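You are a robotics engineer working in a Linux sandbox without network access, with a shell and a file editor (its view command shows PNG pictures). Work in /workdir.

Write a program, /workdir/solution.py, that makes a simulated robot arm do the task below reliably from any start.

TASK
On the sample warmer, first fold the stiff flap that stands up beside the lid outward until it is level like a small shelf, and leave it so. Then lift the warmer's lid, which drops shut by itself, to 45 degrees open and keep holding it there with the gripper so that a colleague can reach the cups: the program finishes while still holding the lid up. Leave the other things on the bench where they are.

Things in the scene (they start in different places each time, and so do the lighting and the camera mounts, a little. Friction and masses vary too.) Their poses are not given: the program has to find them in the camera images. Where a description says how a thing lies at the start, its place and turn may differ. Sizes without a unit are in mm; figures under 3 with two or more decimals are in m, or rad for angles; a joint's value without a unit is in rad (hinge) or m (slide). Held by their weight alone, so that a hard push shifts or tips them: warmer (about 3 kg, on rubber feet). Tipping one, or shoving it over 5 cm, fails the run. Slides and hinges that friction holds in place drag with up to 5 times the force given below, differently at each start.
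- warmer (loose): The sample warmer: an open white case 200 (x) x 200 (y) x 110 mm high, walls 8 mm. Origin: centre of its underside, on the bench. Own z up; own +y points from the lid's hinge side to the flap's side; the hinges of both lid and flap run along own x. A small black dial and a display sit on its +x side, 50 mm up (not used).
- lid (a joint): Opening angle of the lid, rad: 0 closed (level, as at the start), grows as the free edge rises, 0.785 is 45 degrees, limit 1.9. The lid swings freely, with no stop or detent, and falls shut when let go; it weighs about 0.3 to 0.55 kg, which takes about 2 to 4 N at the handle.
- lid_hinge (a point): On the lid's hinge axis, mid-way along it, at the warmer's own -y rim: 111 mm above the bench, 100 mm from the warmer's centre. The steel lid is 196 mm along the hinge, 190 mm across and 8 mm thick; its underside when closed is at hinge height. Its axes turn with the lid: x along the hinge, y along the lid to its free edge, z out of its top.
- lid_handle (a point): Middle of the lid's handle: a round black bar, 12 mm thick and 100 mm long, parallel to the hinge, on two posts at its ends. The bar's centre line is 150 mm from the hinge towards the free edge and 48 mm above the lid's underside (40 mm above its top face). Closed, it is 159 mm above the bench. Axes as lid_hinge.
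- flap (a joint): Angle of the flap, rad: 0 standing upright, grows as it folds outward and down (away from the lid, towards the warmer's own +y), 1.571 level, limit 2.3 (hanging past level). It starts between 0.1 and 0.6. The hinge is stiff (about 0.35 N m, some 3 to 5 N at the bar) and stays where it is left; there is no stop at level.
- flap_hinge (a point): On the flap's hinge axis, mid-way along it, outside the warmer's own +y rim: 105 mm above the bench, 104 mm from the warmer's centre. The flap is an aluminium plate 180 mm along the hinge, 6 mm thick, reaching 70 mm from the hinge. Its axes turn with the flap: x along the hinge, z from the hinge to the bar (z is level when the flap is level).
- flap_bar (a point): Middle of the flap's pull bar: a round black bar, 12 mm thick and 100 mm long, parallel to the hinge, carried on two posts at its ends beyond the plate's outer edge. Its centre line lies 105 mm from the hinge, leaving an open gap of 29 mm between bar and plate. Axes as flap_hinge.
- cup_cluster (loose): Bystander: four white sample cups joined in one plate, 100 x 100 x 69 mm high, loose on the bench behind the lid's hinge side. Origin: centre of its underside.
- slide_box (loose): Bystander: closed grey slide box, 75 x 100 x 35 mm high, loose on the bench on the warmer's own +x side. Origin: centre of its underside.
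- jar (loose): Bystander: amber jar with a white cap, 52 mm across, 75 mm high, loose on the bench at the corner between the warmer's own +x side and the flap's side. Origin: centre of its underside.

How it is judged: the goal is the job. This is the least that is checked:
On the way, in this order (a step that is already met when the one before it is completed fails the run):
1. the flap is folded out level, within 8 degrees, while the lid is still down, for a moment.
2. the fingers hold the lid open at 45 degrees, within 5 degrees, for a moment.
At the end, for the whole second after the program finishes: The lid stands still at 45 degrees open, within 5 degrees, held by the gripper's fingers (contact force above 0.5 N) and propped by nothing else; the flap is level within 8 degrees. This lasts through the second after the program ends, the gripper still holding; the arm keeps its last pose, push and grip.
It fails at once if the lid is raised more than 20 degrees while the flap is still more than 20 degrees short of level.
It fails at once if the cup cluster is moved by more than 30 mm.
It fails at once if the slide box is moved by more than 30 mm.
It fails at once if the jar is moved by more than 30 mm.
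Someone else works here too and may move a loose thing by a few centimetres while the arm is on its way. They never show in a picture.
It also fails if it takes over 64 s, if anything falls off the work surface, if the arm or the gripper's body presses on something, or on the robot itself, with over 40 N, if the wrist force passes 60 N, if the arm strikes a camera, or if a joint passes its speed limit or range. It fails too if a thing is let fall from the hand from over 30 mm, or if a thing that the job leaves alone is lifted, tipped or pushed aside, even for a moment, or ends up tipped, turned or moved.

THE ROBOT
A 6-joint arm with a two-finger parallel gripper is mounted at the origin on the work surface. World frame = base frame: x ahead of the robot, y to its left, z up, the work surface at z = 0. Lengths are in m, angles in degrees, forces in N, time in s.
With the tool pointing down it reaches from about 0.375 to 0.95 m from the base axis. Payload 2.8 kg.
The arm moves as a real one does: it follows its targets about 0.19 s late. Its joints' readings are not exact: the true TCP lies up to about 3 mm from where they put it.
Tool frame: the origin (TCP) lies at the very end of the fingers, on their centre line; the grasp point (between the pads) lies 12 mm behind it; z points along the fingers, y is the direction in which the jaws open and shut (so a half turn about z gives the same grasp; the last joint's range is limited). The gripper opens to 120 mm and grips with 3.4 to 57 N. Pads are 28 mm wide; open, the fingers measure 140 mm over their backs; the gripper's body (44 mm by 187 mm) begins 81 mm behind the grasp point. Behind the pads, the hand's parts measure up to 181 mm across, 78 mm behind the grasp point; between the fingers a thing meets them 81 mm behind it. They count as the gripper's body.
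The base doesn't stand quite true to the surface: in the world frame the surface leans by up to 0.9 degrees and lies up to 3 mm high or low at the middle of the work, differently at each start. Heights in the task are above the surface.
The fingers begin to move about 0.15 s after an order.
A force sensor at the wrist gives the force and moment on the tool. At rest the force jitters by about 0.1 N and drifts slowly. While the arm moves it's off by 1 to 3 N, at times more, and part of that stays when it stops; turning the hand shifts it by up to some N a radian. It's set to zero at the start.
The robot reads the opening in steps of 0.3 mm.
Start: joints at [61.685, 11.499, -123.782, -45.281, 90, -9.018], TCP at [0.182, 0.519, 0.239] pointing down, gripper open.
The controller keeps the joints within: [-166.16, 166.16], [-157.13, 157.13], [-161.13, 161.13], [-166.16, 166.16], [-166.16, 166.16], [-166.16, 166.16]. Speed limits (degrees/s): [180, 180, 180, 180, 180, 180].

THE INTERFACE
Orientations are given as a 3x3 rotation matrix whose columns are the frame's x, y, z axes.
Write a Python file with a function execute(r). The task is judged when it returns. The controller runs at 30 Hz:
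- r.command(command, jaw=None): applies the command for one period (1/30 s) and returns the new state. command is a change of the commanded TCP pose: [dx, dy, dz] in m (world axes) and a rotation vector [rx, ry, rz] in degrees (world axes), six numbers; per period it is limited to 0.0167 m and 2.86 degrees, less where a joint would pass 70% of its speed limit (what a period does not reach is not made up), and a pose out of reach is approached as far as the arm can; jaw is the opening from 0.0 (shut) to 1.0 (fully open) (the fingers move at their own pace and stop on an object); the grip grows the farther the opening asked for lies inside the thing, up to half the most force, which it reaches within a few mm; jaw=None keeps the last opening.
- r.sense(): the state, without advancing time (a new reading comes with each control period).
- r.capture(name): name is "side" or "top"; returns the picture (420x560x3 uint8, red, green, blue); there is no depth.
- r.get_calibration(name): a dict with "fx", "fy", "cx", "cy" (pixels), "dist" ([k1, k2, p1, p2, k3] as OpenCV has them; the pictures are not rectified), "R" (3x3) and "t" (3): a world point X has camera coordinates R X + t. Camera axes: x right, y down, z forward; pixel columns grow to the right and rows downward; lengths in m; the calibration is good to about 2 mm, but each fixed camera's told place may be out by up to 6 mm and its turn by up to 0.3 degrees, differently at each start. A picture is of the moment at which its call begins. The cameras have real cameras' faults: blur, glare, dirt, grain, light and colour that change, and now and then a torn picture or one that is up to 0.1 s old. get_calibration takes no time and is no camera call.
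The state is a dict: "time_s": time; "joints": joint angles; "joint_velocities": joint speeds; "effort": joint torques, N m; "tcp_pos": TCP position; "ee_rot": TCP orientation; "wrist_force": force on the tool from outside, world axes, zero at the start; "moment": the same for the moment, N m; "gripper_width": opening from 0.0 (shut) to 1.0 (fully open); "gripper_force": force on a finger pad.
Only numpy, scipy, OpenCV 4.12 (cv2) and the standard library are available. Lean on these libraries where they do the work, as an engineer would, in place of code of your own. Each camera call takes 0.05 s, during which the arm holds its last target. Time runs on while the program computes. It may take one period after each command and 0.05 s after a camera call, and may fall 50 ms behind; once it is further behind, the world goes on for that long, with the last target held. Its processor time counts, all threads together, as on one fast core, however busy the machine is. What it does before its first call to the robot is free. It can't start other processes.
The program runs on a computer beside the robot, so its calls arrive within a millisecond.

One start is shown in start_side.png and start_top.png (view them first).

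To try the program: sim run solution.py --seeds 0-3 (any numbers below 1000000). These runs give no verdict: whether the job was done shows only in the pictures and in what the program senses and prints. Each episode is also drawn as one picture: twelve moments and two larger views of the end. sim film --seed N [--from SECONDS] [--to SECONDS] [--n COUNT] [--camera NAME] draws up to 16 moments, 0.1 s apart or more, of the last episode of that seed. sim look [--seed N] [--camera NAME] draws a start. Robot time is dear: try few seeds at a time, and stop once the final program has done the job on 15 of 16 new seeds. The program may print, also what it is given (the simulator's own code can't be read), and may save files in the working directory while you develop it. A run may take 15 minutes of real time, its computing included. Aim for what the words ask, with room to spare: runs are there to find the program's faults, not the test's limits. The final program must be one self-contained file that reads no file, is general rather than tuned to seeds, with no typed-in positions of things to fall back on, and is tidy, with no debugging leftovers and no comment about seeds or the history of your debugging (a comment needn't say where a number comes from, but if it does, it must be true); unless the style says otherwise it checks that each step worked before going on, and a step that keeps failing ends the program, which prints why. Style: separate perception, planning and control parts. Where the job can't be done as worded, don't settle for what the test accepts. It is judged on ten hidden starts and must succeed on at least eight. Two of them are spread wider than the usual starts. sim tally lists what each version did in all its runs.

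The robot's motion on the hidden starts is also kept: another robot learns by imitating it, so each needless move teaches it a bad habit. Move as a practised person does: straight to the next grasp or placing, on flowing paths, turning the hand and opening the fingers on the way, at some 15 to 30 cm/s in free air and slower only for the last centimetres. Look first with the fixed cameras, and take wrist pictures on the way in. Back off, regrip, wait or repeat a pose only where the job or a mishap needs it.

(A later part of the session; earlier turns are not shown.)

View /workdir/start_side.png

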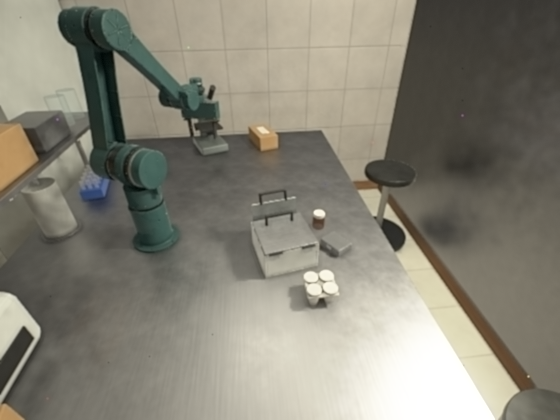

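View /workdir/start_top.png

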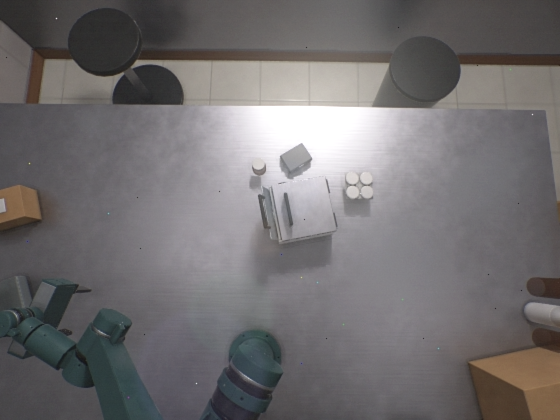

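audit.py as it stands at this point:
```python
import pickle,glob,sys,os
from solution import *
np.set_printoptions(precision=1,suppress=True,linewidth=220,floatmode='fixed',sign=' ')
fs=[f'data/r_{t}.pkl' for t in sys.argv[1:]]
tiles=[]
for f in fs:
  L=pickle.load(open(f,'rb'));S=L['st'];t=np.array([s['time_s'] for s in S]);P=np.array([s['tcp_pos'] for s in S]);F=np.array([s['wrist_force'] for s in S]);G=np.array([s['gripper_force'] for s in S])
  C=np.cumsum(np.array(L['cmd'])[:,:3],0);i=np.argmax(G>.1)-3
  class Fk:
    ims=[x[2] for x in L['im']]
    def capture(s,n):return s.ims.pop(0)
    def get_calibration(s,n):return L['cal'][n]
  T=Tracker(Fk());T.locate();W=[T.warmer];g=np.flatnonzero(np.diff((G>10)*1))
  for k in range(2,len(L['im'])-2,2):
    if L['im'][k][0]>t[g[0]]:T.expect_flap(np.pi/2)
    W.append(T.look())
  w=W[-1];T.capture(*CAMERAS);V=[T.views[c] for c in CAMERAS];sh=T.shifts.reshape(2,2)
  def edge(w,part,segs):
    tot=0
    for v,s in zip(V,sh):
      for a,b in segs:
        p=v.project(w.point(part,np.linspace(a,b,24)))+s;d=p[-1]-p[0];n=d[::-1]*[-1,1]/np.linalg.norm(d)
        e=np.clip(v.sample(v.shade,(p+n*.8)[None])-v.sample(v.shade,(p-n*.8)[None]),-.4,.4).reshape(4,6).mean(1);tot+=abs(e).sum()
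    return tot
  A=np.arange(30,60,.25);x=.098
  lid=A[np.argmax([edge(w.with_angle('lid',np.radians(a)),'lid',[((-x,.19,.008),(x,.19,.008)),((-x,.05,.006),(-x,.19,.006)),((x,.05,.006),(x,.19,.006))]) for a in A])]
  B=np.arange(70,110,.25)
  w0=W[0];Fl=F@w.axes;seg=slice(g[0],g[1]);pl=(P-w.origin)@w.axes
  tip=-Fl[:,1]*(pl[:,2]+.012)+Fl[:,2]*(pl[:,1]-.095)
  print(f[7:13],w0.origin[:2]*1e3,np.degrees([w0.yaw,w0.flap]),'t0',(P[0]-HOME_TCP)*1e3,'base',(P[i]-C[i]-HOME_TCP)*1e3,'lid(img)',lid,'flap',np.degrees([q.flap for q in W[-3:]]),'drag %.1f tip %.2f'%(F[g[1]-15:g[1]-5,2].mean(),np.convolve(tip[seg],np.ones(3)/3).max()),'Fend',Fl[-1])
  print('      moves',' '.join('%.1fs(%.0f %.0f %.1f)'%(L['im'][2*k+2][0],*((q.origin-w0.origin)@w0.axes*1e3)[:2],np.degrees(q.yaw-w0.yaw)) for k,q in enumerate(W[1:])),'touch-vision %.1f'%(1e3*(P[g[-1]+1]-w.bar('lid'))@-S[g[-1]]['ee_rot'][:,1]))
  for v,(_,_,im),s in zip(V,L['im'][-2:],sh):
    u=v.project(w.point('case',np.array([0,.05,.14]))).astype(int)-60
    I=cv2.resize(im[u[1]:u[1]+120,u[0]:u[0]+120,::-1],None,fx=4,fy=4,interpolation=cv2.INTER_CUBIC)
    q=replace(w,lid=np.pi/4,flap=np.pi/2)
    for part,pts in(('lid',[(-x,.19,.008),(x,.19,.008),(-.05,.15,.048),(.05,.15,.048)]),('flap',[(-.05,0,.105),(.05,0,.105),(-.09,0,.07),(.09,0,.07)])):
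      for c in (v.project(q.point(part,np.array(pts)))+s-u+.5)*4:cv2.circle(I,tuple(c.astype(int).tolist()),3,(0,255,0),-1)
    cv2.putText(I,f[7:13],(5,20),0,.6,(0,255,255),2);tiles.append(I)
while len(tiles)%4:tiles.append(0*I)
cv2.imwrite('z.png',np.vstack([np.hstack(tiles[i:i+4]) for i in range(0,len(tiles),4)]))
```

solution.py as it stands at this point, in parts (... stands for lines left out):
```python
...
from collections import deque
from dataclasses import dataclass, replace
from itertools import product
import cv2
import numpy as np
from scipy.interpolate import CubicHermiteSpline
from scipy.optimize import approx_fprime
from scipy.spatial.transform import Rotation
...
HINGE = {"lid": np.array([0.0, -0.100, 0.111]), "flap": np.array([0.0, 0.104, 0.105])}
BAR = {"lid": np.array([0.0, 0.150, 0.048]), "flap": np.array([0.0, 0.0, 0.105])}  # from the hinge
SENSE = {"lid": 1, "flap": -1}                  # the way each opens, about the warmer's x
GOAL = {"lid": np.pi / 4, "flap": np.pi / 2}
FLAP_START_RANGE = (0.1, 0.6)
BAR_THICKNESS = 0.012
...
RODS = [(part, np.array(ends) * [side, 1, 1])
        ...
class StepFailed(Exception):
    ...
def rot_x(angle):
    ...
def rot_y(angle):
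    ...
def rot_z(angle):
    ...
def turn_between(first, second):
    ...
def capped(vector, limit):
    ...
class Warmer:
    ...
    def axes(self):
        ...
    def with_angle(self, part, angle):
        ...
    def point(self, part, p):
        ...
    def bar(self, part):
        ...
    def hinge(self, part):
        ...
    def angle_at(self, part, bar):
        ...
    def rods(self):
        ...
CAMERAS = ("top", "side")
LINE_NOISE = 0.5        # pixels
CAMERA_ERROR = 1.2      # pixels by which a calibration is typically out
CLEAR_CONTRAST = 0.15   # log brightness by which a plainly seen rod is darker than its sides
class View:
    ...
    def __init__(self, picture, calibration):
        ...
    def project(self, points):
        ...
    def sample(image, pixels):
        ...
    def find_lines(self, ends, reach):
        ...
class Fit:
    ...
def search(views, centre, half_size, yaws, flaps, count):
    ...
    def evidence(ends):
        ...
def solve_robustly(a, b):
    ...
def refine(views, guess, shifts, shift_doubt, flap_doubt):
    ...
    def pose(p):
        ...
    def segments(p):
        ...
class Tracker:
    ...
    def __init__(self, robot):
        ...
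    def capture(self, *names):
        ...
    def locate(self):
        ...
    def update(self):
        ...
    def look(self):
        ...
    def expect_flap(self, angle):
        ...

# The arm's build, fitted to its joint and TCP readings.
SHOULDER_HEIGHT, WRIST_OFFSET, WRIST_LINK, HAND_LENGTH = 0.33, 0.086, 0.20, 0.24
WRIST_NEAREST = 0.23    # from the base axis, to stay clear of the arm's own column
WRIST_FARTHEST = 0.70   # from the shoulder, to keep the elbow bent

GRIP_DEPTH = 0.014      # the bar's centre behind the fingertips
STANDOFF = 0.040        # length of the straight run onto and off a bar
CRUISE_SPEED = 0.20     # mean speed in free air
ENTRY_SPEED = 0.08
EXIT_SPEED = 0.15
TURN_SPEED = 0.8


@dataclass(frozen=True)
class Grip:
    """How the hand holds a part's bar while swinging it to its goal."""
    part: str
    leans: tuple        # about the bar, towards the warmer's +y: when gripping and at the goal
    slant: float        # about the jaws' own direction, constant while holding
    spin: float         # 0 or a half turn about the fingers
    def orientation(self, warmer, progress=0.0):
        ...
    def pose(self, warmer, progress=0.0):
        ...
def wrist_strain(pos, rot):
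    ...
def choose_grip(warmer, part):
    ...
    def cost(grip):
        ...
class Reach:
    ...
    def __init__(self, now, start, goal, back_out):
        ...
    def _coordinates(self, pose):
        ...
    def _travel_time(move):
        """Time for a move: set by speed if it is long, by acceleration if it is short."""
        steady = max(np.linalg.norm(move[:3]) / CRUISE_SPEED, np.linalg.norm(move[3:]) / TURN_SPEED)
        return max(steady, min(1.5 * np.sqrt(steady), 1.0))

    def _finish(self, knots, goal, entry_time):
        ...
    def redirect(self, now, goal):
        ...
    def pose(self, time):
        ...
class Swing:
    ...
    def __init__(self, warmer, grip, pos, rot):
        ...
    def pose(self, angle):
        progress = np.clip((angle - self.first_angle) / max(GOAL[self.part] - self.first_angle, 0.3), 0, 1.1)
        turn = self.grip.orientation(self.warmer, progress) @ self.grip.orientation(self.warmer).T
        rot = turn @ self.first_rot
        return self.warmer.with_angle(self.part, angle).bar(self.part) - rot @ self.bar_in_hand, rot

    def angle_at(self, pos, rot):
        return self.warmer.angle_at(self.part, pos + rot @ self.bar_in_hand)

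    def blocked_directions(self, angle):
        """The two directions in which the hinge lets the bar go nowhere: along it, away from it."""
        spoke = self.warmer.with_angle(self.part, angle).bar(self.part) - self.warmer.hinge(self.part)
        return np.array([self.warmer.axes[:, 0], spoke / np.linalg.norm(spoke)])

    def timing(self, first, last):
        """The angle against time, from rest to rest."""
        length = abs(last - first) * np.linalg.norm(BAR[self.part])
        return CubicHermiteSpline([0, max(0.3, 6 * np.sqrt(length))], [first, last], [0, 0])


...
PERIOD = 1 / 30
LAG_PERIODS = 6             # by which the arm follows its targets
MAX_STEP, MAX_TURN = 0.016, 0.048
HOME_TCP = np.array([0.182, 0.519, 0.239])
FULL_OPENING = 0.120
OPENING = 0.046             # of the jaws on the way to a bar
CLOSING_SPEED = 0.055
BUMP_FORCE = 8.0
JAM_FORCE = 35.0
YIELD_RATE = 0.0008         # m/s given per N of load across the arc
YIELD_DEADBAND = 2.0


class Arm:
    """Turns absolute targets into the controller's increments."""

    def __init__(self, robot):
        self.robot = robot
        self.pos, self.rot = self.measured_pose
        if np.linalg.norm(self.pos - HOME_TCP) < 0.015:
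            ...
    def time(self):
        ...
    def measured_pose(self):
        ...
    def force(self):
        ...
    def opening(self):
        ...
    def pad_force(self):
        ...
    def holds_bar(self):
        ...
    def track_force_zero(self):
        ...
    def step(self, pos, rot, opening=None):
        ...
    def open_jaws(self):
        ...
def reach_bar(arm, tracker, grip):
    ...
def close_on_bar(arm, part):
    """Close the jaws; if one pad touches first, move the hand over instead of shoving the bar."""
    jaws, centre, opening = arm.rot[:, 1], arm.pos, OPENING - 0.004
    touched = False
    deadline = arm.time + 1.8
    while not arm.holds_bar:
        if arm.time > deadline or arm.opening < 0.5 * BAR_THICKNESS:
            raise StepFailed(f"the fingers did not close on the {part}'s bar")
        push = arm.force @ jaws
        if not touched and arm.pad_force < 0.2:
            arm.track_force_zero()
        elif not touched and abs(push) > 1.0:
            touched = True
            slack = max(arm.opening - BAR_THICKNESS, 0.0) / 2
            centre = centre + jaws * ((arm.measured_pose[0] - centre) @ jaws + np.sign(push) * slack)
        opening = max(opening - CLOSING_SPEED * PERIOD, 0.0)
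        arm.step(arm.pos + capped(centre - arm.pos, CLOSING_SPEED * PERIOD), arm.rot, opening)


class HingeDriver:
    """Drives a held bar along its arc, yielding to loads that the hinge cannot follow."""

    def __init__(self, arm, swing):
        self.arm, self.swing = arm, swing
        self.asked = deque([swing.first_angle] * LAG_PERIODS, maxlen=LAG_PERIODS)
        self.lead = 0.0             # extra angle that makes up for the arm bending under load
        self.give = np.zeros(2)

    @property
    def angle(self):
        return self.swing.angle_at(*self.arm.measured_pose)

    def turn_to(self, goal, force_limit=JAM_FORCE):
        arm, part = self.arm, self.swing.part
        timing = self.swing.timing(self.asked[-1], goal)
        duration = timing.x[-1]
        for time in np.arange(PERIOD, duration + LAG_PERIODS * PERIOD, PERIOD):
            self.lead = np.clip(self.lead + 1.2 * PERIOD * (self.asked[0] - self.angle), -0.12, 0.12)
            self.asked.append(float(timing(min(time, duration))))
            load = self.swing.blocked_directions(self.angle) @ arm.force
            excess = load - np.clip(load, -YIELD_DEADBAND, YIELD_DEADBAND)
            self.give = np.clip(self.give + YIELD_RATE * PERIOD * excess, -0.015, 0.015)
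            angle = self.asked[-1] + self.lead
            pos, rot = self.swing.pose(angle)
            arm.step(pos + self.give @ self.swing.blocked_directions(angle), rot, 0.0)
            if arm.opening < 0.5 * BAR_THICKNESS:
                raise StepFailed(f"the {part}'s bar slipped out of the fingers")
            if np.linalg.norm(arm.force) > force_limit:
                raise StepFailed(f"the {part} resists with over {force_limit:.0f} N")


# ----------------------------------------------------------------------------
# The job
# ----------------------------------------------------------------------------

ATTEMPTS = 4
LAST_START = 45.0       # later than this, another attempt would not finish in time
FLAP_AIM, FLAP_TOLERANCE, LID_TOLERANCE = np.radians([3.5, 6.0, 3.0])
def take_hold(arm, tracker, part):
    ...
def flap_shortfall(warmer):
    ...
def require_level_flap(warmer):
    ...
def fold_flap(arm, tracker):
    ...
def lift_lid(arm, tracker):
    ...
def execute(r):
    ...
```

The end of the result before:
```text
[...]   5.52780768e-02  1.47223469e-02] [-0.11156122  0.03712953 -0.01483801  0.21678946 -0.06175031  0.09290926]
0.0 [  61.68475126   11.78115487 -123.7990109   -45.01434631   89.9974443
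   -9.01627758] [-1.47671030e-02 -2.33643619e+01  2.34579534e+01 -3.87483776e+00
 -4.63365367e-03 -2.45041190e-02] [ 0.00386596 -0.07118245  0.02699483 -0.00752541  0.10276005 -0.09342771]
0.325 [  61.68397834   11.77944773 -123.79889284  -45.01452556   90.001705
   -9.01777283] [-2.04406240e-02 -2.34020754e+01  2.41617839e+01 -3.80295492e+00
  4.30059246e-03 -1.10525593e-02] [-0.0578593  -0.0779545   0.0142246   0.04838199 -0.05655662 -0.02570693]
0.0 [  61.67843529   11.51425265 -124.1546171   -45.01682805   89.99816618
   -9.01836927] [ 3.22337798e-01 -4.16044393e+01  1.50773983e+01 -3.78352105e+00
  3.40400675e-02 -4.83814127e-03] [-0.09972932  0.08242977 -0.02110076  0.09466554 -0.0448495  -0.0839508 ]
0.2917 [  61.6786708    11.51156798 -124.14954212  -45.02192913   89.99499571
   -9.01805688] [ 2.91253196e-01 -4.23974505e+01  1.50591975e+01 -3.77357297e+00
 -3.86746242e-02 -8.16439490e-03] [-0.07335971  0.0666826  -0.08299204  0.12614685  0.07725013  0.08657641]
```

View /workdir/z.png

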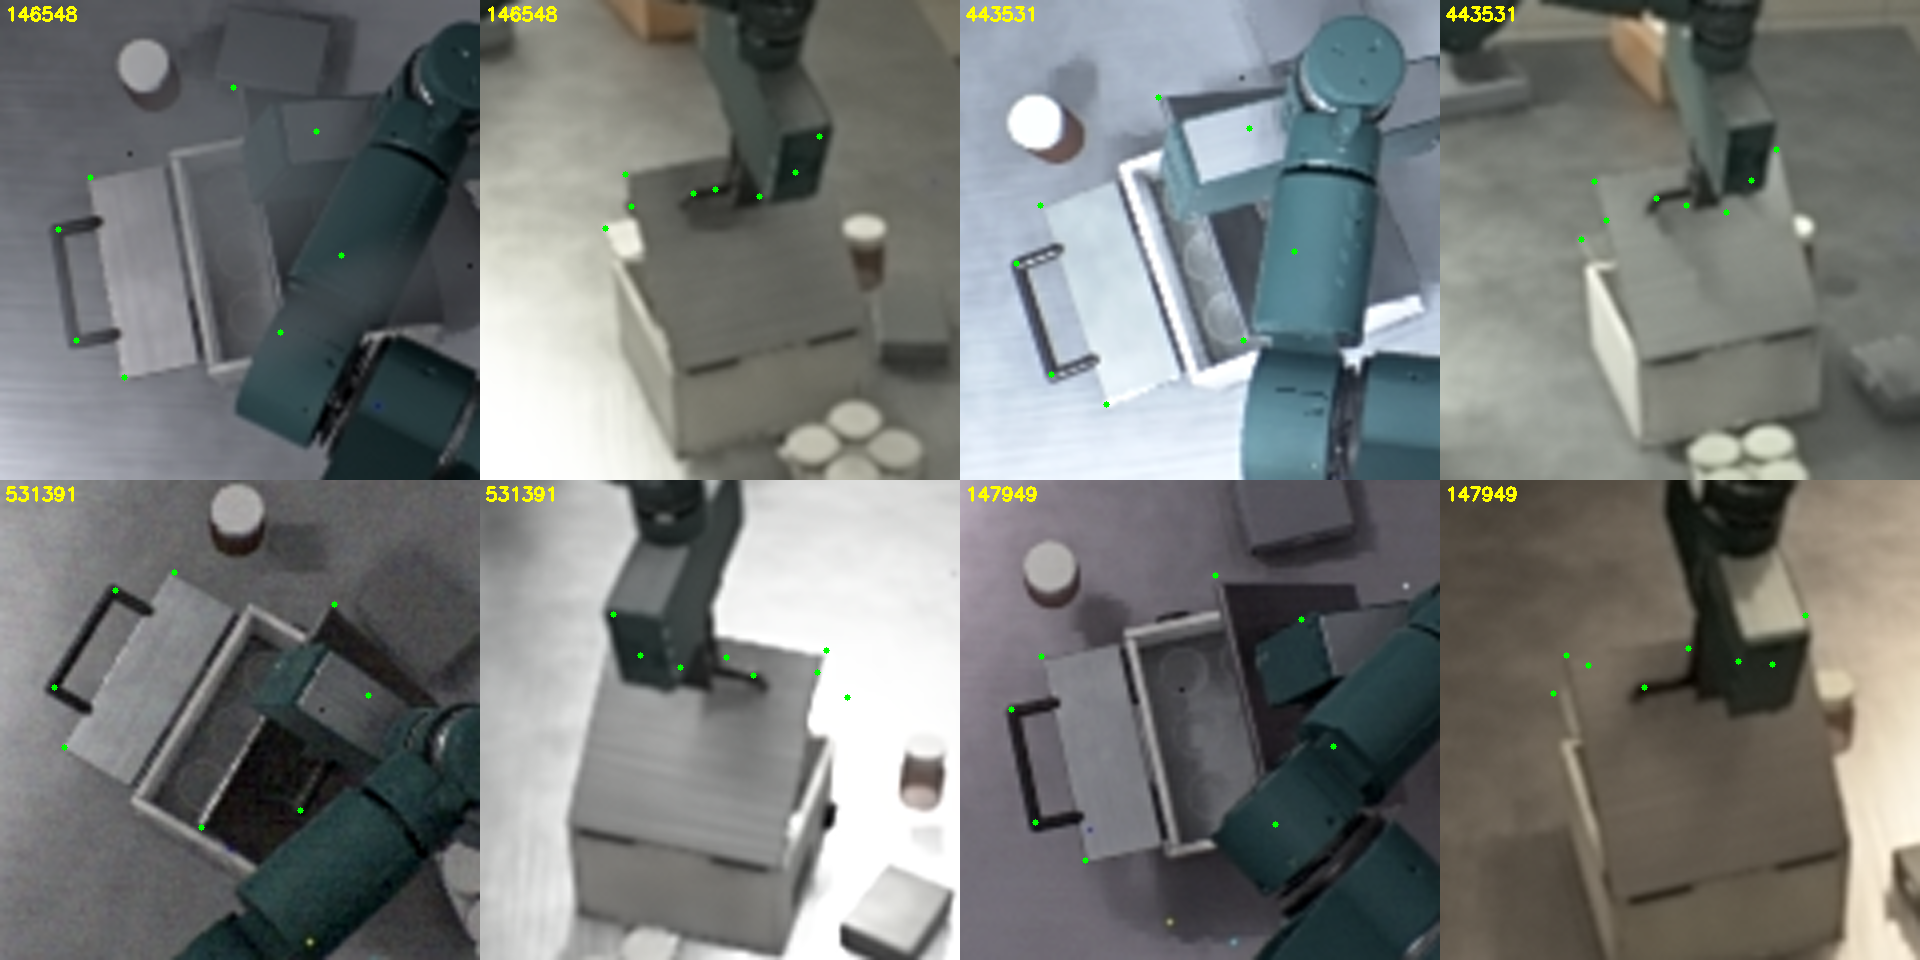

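```bash
cd /workdir; cat > zoom.py <<'E'
import pickle,sys
from solution import *
rows=[]
for tg in sys.argv[1:]:
  L=pickle.load(open(f'data/r_{tg}.pkl','rb'))
  class Fk:
    ims=[x[2] for x in L['im']]
    def capture(s,n):return s.ims.pop(0)
    def get_calibration(s,n):return L['cal'][n]
  T=Tracker(Fk());T.locate();w=T.warmer;row=[]
  for k,c,angs in((0,0,[0]),(-2,0,[40,45,50]),(-1,1,[40,45,50])):
    v=T.views[CAMERAS[c]];s=T.shifts.reshape(2,2)[c];im=L['im'][k][2]
    u=v.project(w.point('case',np.array([0,0,.16]))).astype(int)-48
    I=cv2.resize(im[u[1]:u[1]+96,u[0]:u[0]+96,::-1],None,fx=7,fy=7,interpolation=cv2.INTER_CUBIC);I=cv2.normalize(I,None,0,255,cv2.NORM_MINMAX)
    for a in angs:
      for p in (v.project(w.with_angle('lid',np.radians(a)).point('lid',np.array([(-.098,.19,.008),(.098,.19,.008),(.098,0,.008),(-.098,0,.008),(.05,.15,.048),(-.05,.15,.048)])))+s-u+.5)*7:cv2.circle(I,tuple(p.astype(int).tolist()),3,(0,255,0) if a in(0,45) else (0,0,255),-1)
    row.append(I)
  rows.append(np.hstack(row))
cv2.imwrite('z.png',np.vstack(rows))
E
python3 zoom.py 146548 147949
```

View /workdir/z.png

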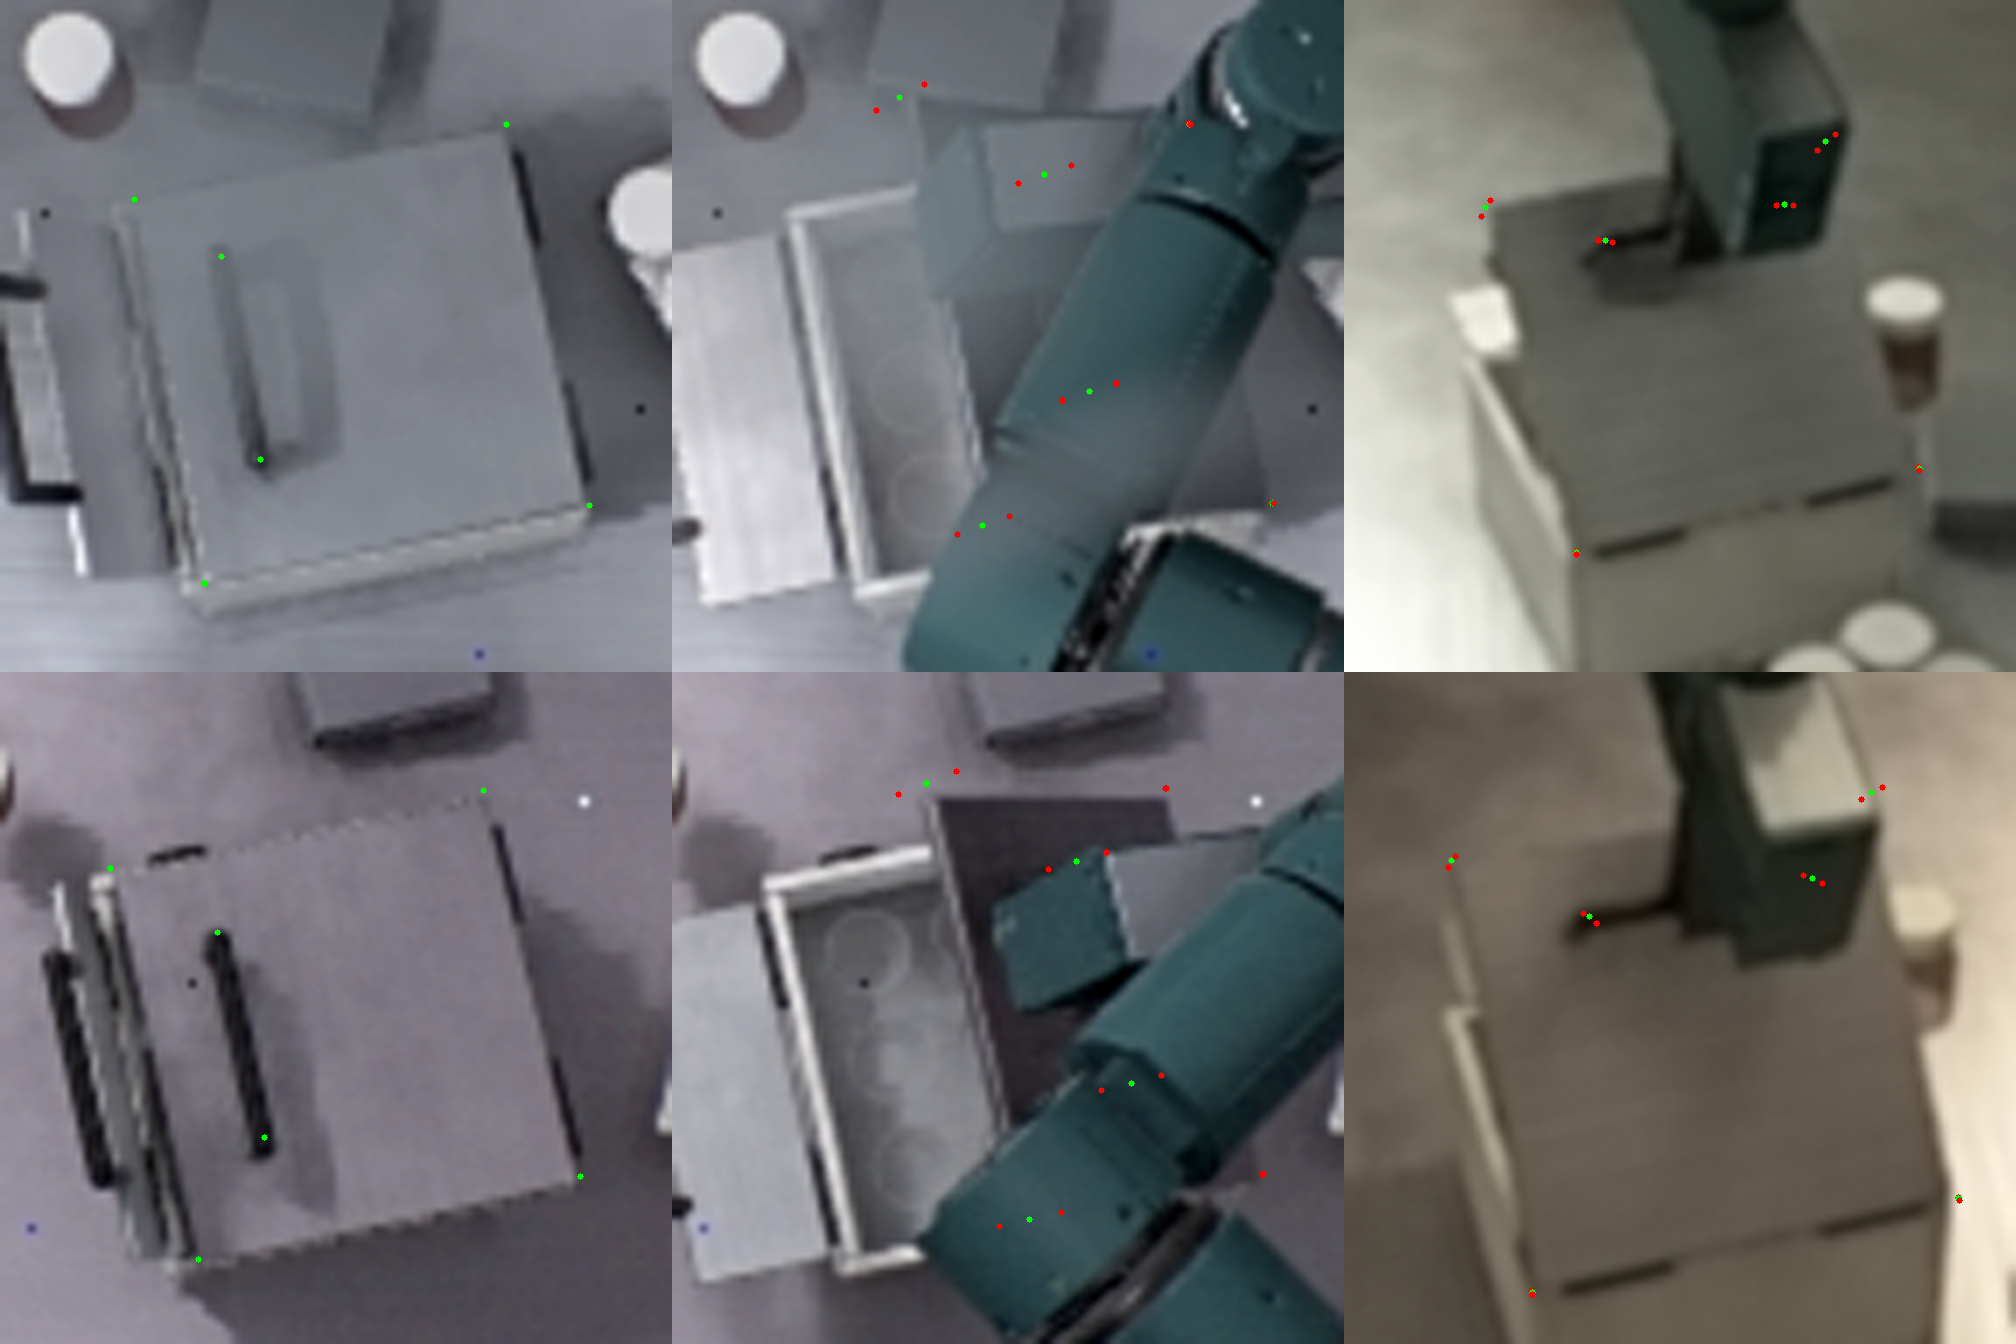

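```bash
cd /workdir; python3 - <<'E'
s=open('solution.py').read()
def R(a,b):
    global s
    assert s.count(a)==1,a
    s=s.replace(a,b)
i=s.index("class HingeDriver");j=s.index("            if arm.opening < 0.5 * BAR_THICKNESS:\n                raise StepFailed(f\"the {part}'s bar slipped")
s=s[:i]+'''class HingeDriver:
    """Drives a held bar along its arc, yielding to loads that the hinge cannot follow."""

    def __init__(self, arm, swing):
        self.arm, self.swing = arm, swing
        self.asked = swing.first_angle
        self.drag = 0.0
        self.give = np.zeros(2)     # departure from the arc: along the hinge, away from it

    @property
    def angle(self):
        return self.swing.angle_at(*self.arm.measured_pose)

    def _yield_to_load(self):
        angle = self.angle
        along, outward, onward = self.swing.directions(angle) @ self.arm.force
        self.drag += 0.3 * (-onward - self.drag)
        load = np.array([along, outward - self.swing.steadying_press(angle, self.drag)])
        excess = load - np.clip(load, -YIELD_DEADBAND, YIELD_DEADBAND)
        speed = np.clip(YIELD_RATE * excess, -YIELD_SPEED, YIELD_SPEED)
        self.give = np.clip(self.give + speed * PERIOD, -YIELD_RANGE, YIELD_RANGE)

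    def turn_to(self, goal, force_limit=JAM_FORCE):
        arm, part = self.arm, self.swing.part
        timing = self.swing.timing(self.asked, goal)
        duration = timing.x[-1]
        for time in np.arange(PERIOD, duration + LAG_PERIODS * PERIOD, PERIOD):
            self._yield_to_load()
            self.asked = float(timing(min(time, duration)))
            pos, rot = self.swing.pose(self.asked)
            arm.step(pos + self.give @ self.swing.directions(self.asked)[:2], rot, 0.0)
'''+s[j:]
i=s.index("    def blocked_directions");j=s.index("    def timing(")
s=s[:i]+'''    def directions(self, angle):
        """Unit vectors at the bar: along the hinge, away from it, and the way the part opens."""
        spoke = self.warmer.with_angle(self.part, angle).bar(self.part) - self.warmer.hinge(self.part)
        along, outward = self.warmer.axes[:, 0], spoke / np.linalg.norm(spoke)
        return np.array([along, outward, SENSE[self.part] * np.cross(along, outward)])

    def steadying_press(self, angle, drag):
        """How hard to press the bar towards its hinge so that a stiff flap does not tip the warmer."""
        if self.part != "flap":
            return 0.0
        height = HINGE["flap"][2]
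        tipping = drag * (BAR["flap"][2] + height * np.cos(angle))
        return np.clip((tipping - SAFE_TIPPING_MOMENT) / (height * max(np.sin(angle), 0.3)), 0, MAX_PRESS)

'''+s[j:]
R("0.3), 0, 1.1)\n","0.3), 0, 1)\n        if self.part == \"flap\":\n            # Turning the hand early keeps the pads' friction from adding to the drag while it tips most.\n            progress = 1 - (1 - progress) ** 2.5\n")
R("TURN_SPEED = 0.8\n","TURN_SPEED = 0.8\nSAFE_TIPPING_MOMENT = 2.2   # N m; the warmer's weight resists about 3\nMAX_PRESS = 18.0\n")
R("JAM_FORCE = 35.0","JAM_FORCE = 45.0")
R("YIELD_DEADBAND = 2.0\n","YIELD_DEADBAND = 2.0\nYIELD_SPEED = 0.006\nYIELD_RANGE = 0.012\n")
R("min(1.5 * np.sqrt(steady), 1.0)","min(1.5 * np.sqrt(steady), 1.15)")
R("STANDOFF = 0.040 ","STANDOFF = 0.035 ")
R("EXIT_SPEED = 0.15","EXIT_SPEED = 0.12")
R("OPENING - 0.004","OPENING - 0.008")
open('solution.py','w').write(s)
s=open('audit.py').read()
R(",((-x,.05,.006),(-x,.19,.006)),((x,.05,.006),(x,.19,.006))]","]")
R("'t0',(P[0]-HOME_TCP)*1e3,'base',(P[i]-C[i]-HOME_TCP)*1e3,","")
R("np.arange(30,60,.25)","np.arange(36,54,.25)")
open('audit.py','w').write(s)
E
python3 tk.py 2>&1 | sed -n 17,28p; cat solution.py logwrap.py > dev.py
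cat > go.sh <<'E'
cat solution.py logwrap.py > dev.py; sim run dev.py --seeds $1 | grep -v -e drawn -e printed: | sed 's/(forces smoothed.*limit)//' | tee out.txt; python3 audit.py $(awk '$1=="log"{print $2}' out.txt)
E
bash go.sh 5-12
```

View /workdir/z.png

```text
0.5 -35 45 [ 0.04  0.17  0.7   0.1  -0.3   0.2 ] max [161.  90.  90.  86.] spd 63 out 0.139 v 0.29 [17. 17. 20.]
0.5 0 -45 [ 0.17  0.7   0.    0.42 -0.3   0.  ] max [143.  64. 106.  65.] spd 59 out 0.231 v 0.30 [17. 17. 14.]
0.5 0 0 [ 0.17  0.7   0.    0.42 -0.3   0.  ] max [134.  64. 106.  36.] spd 37 out 0.281 v 0.29 [17. 17. 14.]
0.5 0 25 [ 0.17  0.7   0.    0.42 -0.3   0.  ] max [144.  90. 102.  44.] spd 45 out 0.232 v 0.29 [17. 17. 14.]
0.5 0 45 [ 0.17  0.7   0.4   0.32 -0.3   0.1 ] max [147.  89.  94.  60.] spd 68 out 0.223 v 0.29 [17. 17. 15.]
0.5 20 -45 [ 0.17  0.7   0.    0.42 -0.15  0.  ] max [141.  60.  95.  74.] spd 71 out 0.238 v 0.27 [17. 17. 14.]
0.5 20 0 [ 0.17  0.7   0.    0.42 -0.3   0.  ] max [136.  53. 107.  50.] spd 41 out 0.268 v 0.29 [17. 17. 14.]
0.5 20 25 [ 0.17  0.7   0.    0.42 -0.3   0.  ] max [136.  69. 106.  32.] spd 39 out 0.291 v 0.29 [17. 17. 14.]
0.5 20 45 [ 0.17  0.7   0.    0.42 -0.3   0.  ] max [144.  90. 102.  44.] spd 45 out 0.245 v 0.29 [17. 17. 14.]
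0.64 -35 -45 [ 0.17  0.7   0.    0.42 -0.3   0.  ] max [137.  46. 107.  39.] spd 38 out 0.225 v 0.30 [17. 17. 14.]
0.64 -35 0 [ 0.17  0.7   0.    0.42 -0.3   0.  ] max [137.  97. 101.  50.] spd 46 out 0.231 v 0.29 [17. 17. 14.]
0.64 -35 25 [ 0.17  0.52  0.2   0.42 -0.3   0.  ] max [147. 116.  96.  71.] spd 64 out 0.226 v 0.29 [17. 17. 14.]
seed 5: ran (14.27 s, 0.1 s of it while the program computed)
  peaks : {'wrist_N': 17.01, 'joint_speed': 0.22}
    Done: flap at 88.4 degrees, lid held at 43.6 degrees.
    log 090767
seed 6: ran (14.57 s, 0.1 s of it while the program computed)
  peaks : {'wrist_N': 17.81, 'joint_speed': 0.24}
    Done: flap at 91.1 degrees, lid held at 43.0 degrees.
    log 012111
seed 7: ran (14.5 s, 0.13 s of it while the program computed)
  peaks : {'wrist_N': 20.38, 'joint_speed': 0.25}
    Done: flap at 88.6 degrees, lid held at 44.6 degrees.
    log 423333
seed 8: ran (13.98 s, 0.15 s of it while the program computed)
  peaks : {'wrist_N': 16.7, 'joint_speed': 0.24}
    Done: flap at 91.2 degrees, lid held at 43.3 degrees.
    log 126156
seed 9: ran (14.56 s, 0.19 s of it while the program computed)
  peaks : {'wrist_N': 18.79, 'joint_speed': 0.3}
    Done: flap at 88.5 degrees, lid held at 43.7 degrees.
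    log 484820
seed 10: ran (14.37 s, 0.11 s of it while the program computed)
  peaks : {'wrist_N': 18.65, 'joint_speed': 0.21}
    Done: flap at 90.4 degrees, lid held at 43.3 degrees.
    log 232969
seed 11: ran (14.64 s, 0.21 s of it while the program computed)
  peaks : {'wrist_N': 15.27, 'joint_speed': 0.22}
    Done: flap at 89.5 degrees, lid held at 43.4 degrees.
    log 804132
seed 12: ran (14.22 s, 0.15 s of it while the program computed)
  peaks : {'wrist_N': 14.84, 'joint_speed': 0.2}
    Done: flap at 87.5 degrees, lid held at 43.7 degrees.
    log 936095
8 run
090767 [493.1 -67.6] [  0.3  16.1] lid(img) 45.0 flap [ 88.3  88.4  88.4] drag 11.5 tip 1.77 Fend [-3.7  3.8 -0.0]
      moves 1.8s(-0 0 -0.2) 2.5s(-0 1 -0.0) 3.8s(-0 1 0.0) 6.9s(-1 1 -0.3) 8.6s(-0 0 -0.5) 9.8s(-1 1 -0.8) touch-vision -0.9
012111 [ 468.9 -115.6] [ 4.6  6.6] lid(img) 41.5 flap [ 90.9  90.7  91.1] drag 9.3 tip 1.49 Fend [  6.5  -1.8 -10.0]
      moves 2.0s(0 0 0.1) 2.7s(-0 0 -0.0) 4.0s(0 -0 0.3) 7.2s(-1 0 0.2) 8.9s(-0 1 0.1) 10.1s(-0 0 -0.2) touch-vision -4.4
423333 [514.9 -97.8] [-37.2  34.3] lid(img) 46.75 flap [ 88.9  88.9  88.8] drag 12.4 tip 1.74 Fend [-1.9  2.1 -3.8]
      moves 2.3s(-0 0 -0.0) 3.1s(0 0 0.0) 4.3s(0 0 0.0) 7.2s(-0 0 0.0) 8.8s(0 0 0.4) 10.0s(-2 0 1.1) touch-vision 0.5
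126156 [459.6  -3.7] [  3.2  13.2] lid(img) 44.5 flap [ 90.9  91.0  91.2] drag 11.9 tip 1.77 Fend [-1.2  5.2  0.1]
      moves 1.5s(0 -0 0.0) 2.2s(-0 -0 -0.1) 3.5s(0 0 -0.4) 6.7s(-0 0 -0.1) 8.3s(0 -0 0.1) 9.5s(0 1 0.2) touch-vision 1.7
484820 [ 533.7 -106.5] [ 26.7  14.7] lid(img) 43.75 flap [ 89.0  88.7  88.7] drag 11.6 tip 1.79 Fend [-4.4  4.5  0.5]
      moves 2.1s(-0 0 -0.5) 2.8s(0 1 -0.4) 4.1s(-0 1 -0.3) 7.2s(0 0 -0.1) 8.9s(0 1 -0.7) 10.1s(-2 1 -0.5) touch-vision -2.1
232969 [528.0 -27.0] [-4.6 10.0] lid(img) 44.75 flap [ 90.1  90.2  90.6] drag 11.5 tip 1.71 Fend [ 4.2  3.7 -0.7]
      moves 1.8s(-1 0 -0.4) 2.5s(0 0 0.2) 3.8s(0 0 0.2) 7.0s(-1 1 -0.2) 8.7s(-0 1 -0.1) 9.9s(-2 1 0.0) touch-vision -5.5
804132 [ 450.5 -176.2] [-11.8  24.5] lid(img) 41.0 flap [ 88.8  88.6  89.2] drag 11.5 tip 1.47 Fend [-2.9  3.0  0.5]
      moves 2.3s(0 0 0.1) 3.0s(0 0 0.1) 4.3s(1 1 -0.3) 7.3s(0 0 -0.3) 8.9s(0 0 -0.2) 10.2s(-1 -0 -0.9) touch-vision -0.8
936095 [488.3 -55.4] [-6.9 20.3] lid(img) 44.75 flap [ 88.2  88.7  87.8] drag 6.3 tip 0.87 Fend [-1.6  3.1 -3.3]
      moves 1.7s(-0 0 0.1) 2.5s(0 0 0.1) 3.7s(0 -0 0.1) 6.8s(1 1 0.9) 8.5s(0 2 0.6) 9.8s(1 1 1.2) touch-vision -7.9
```

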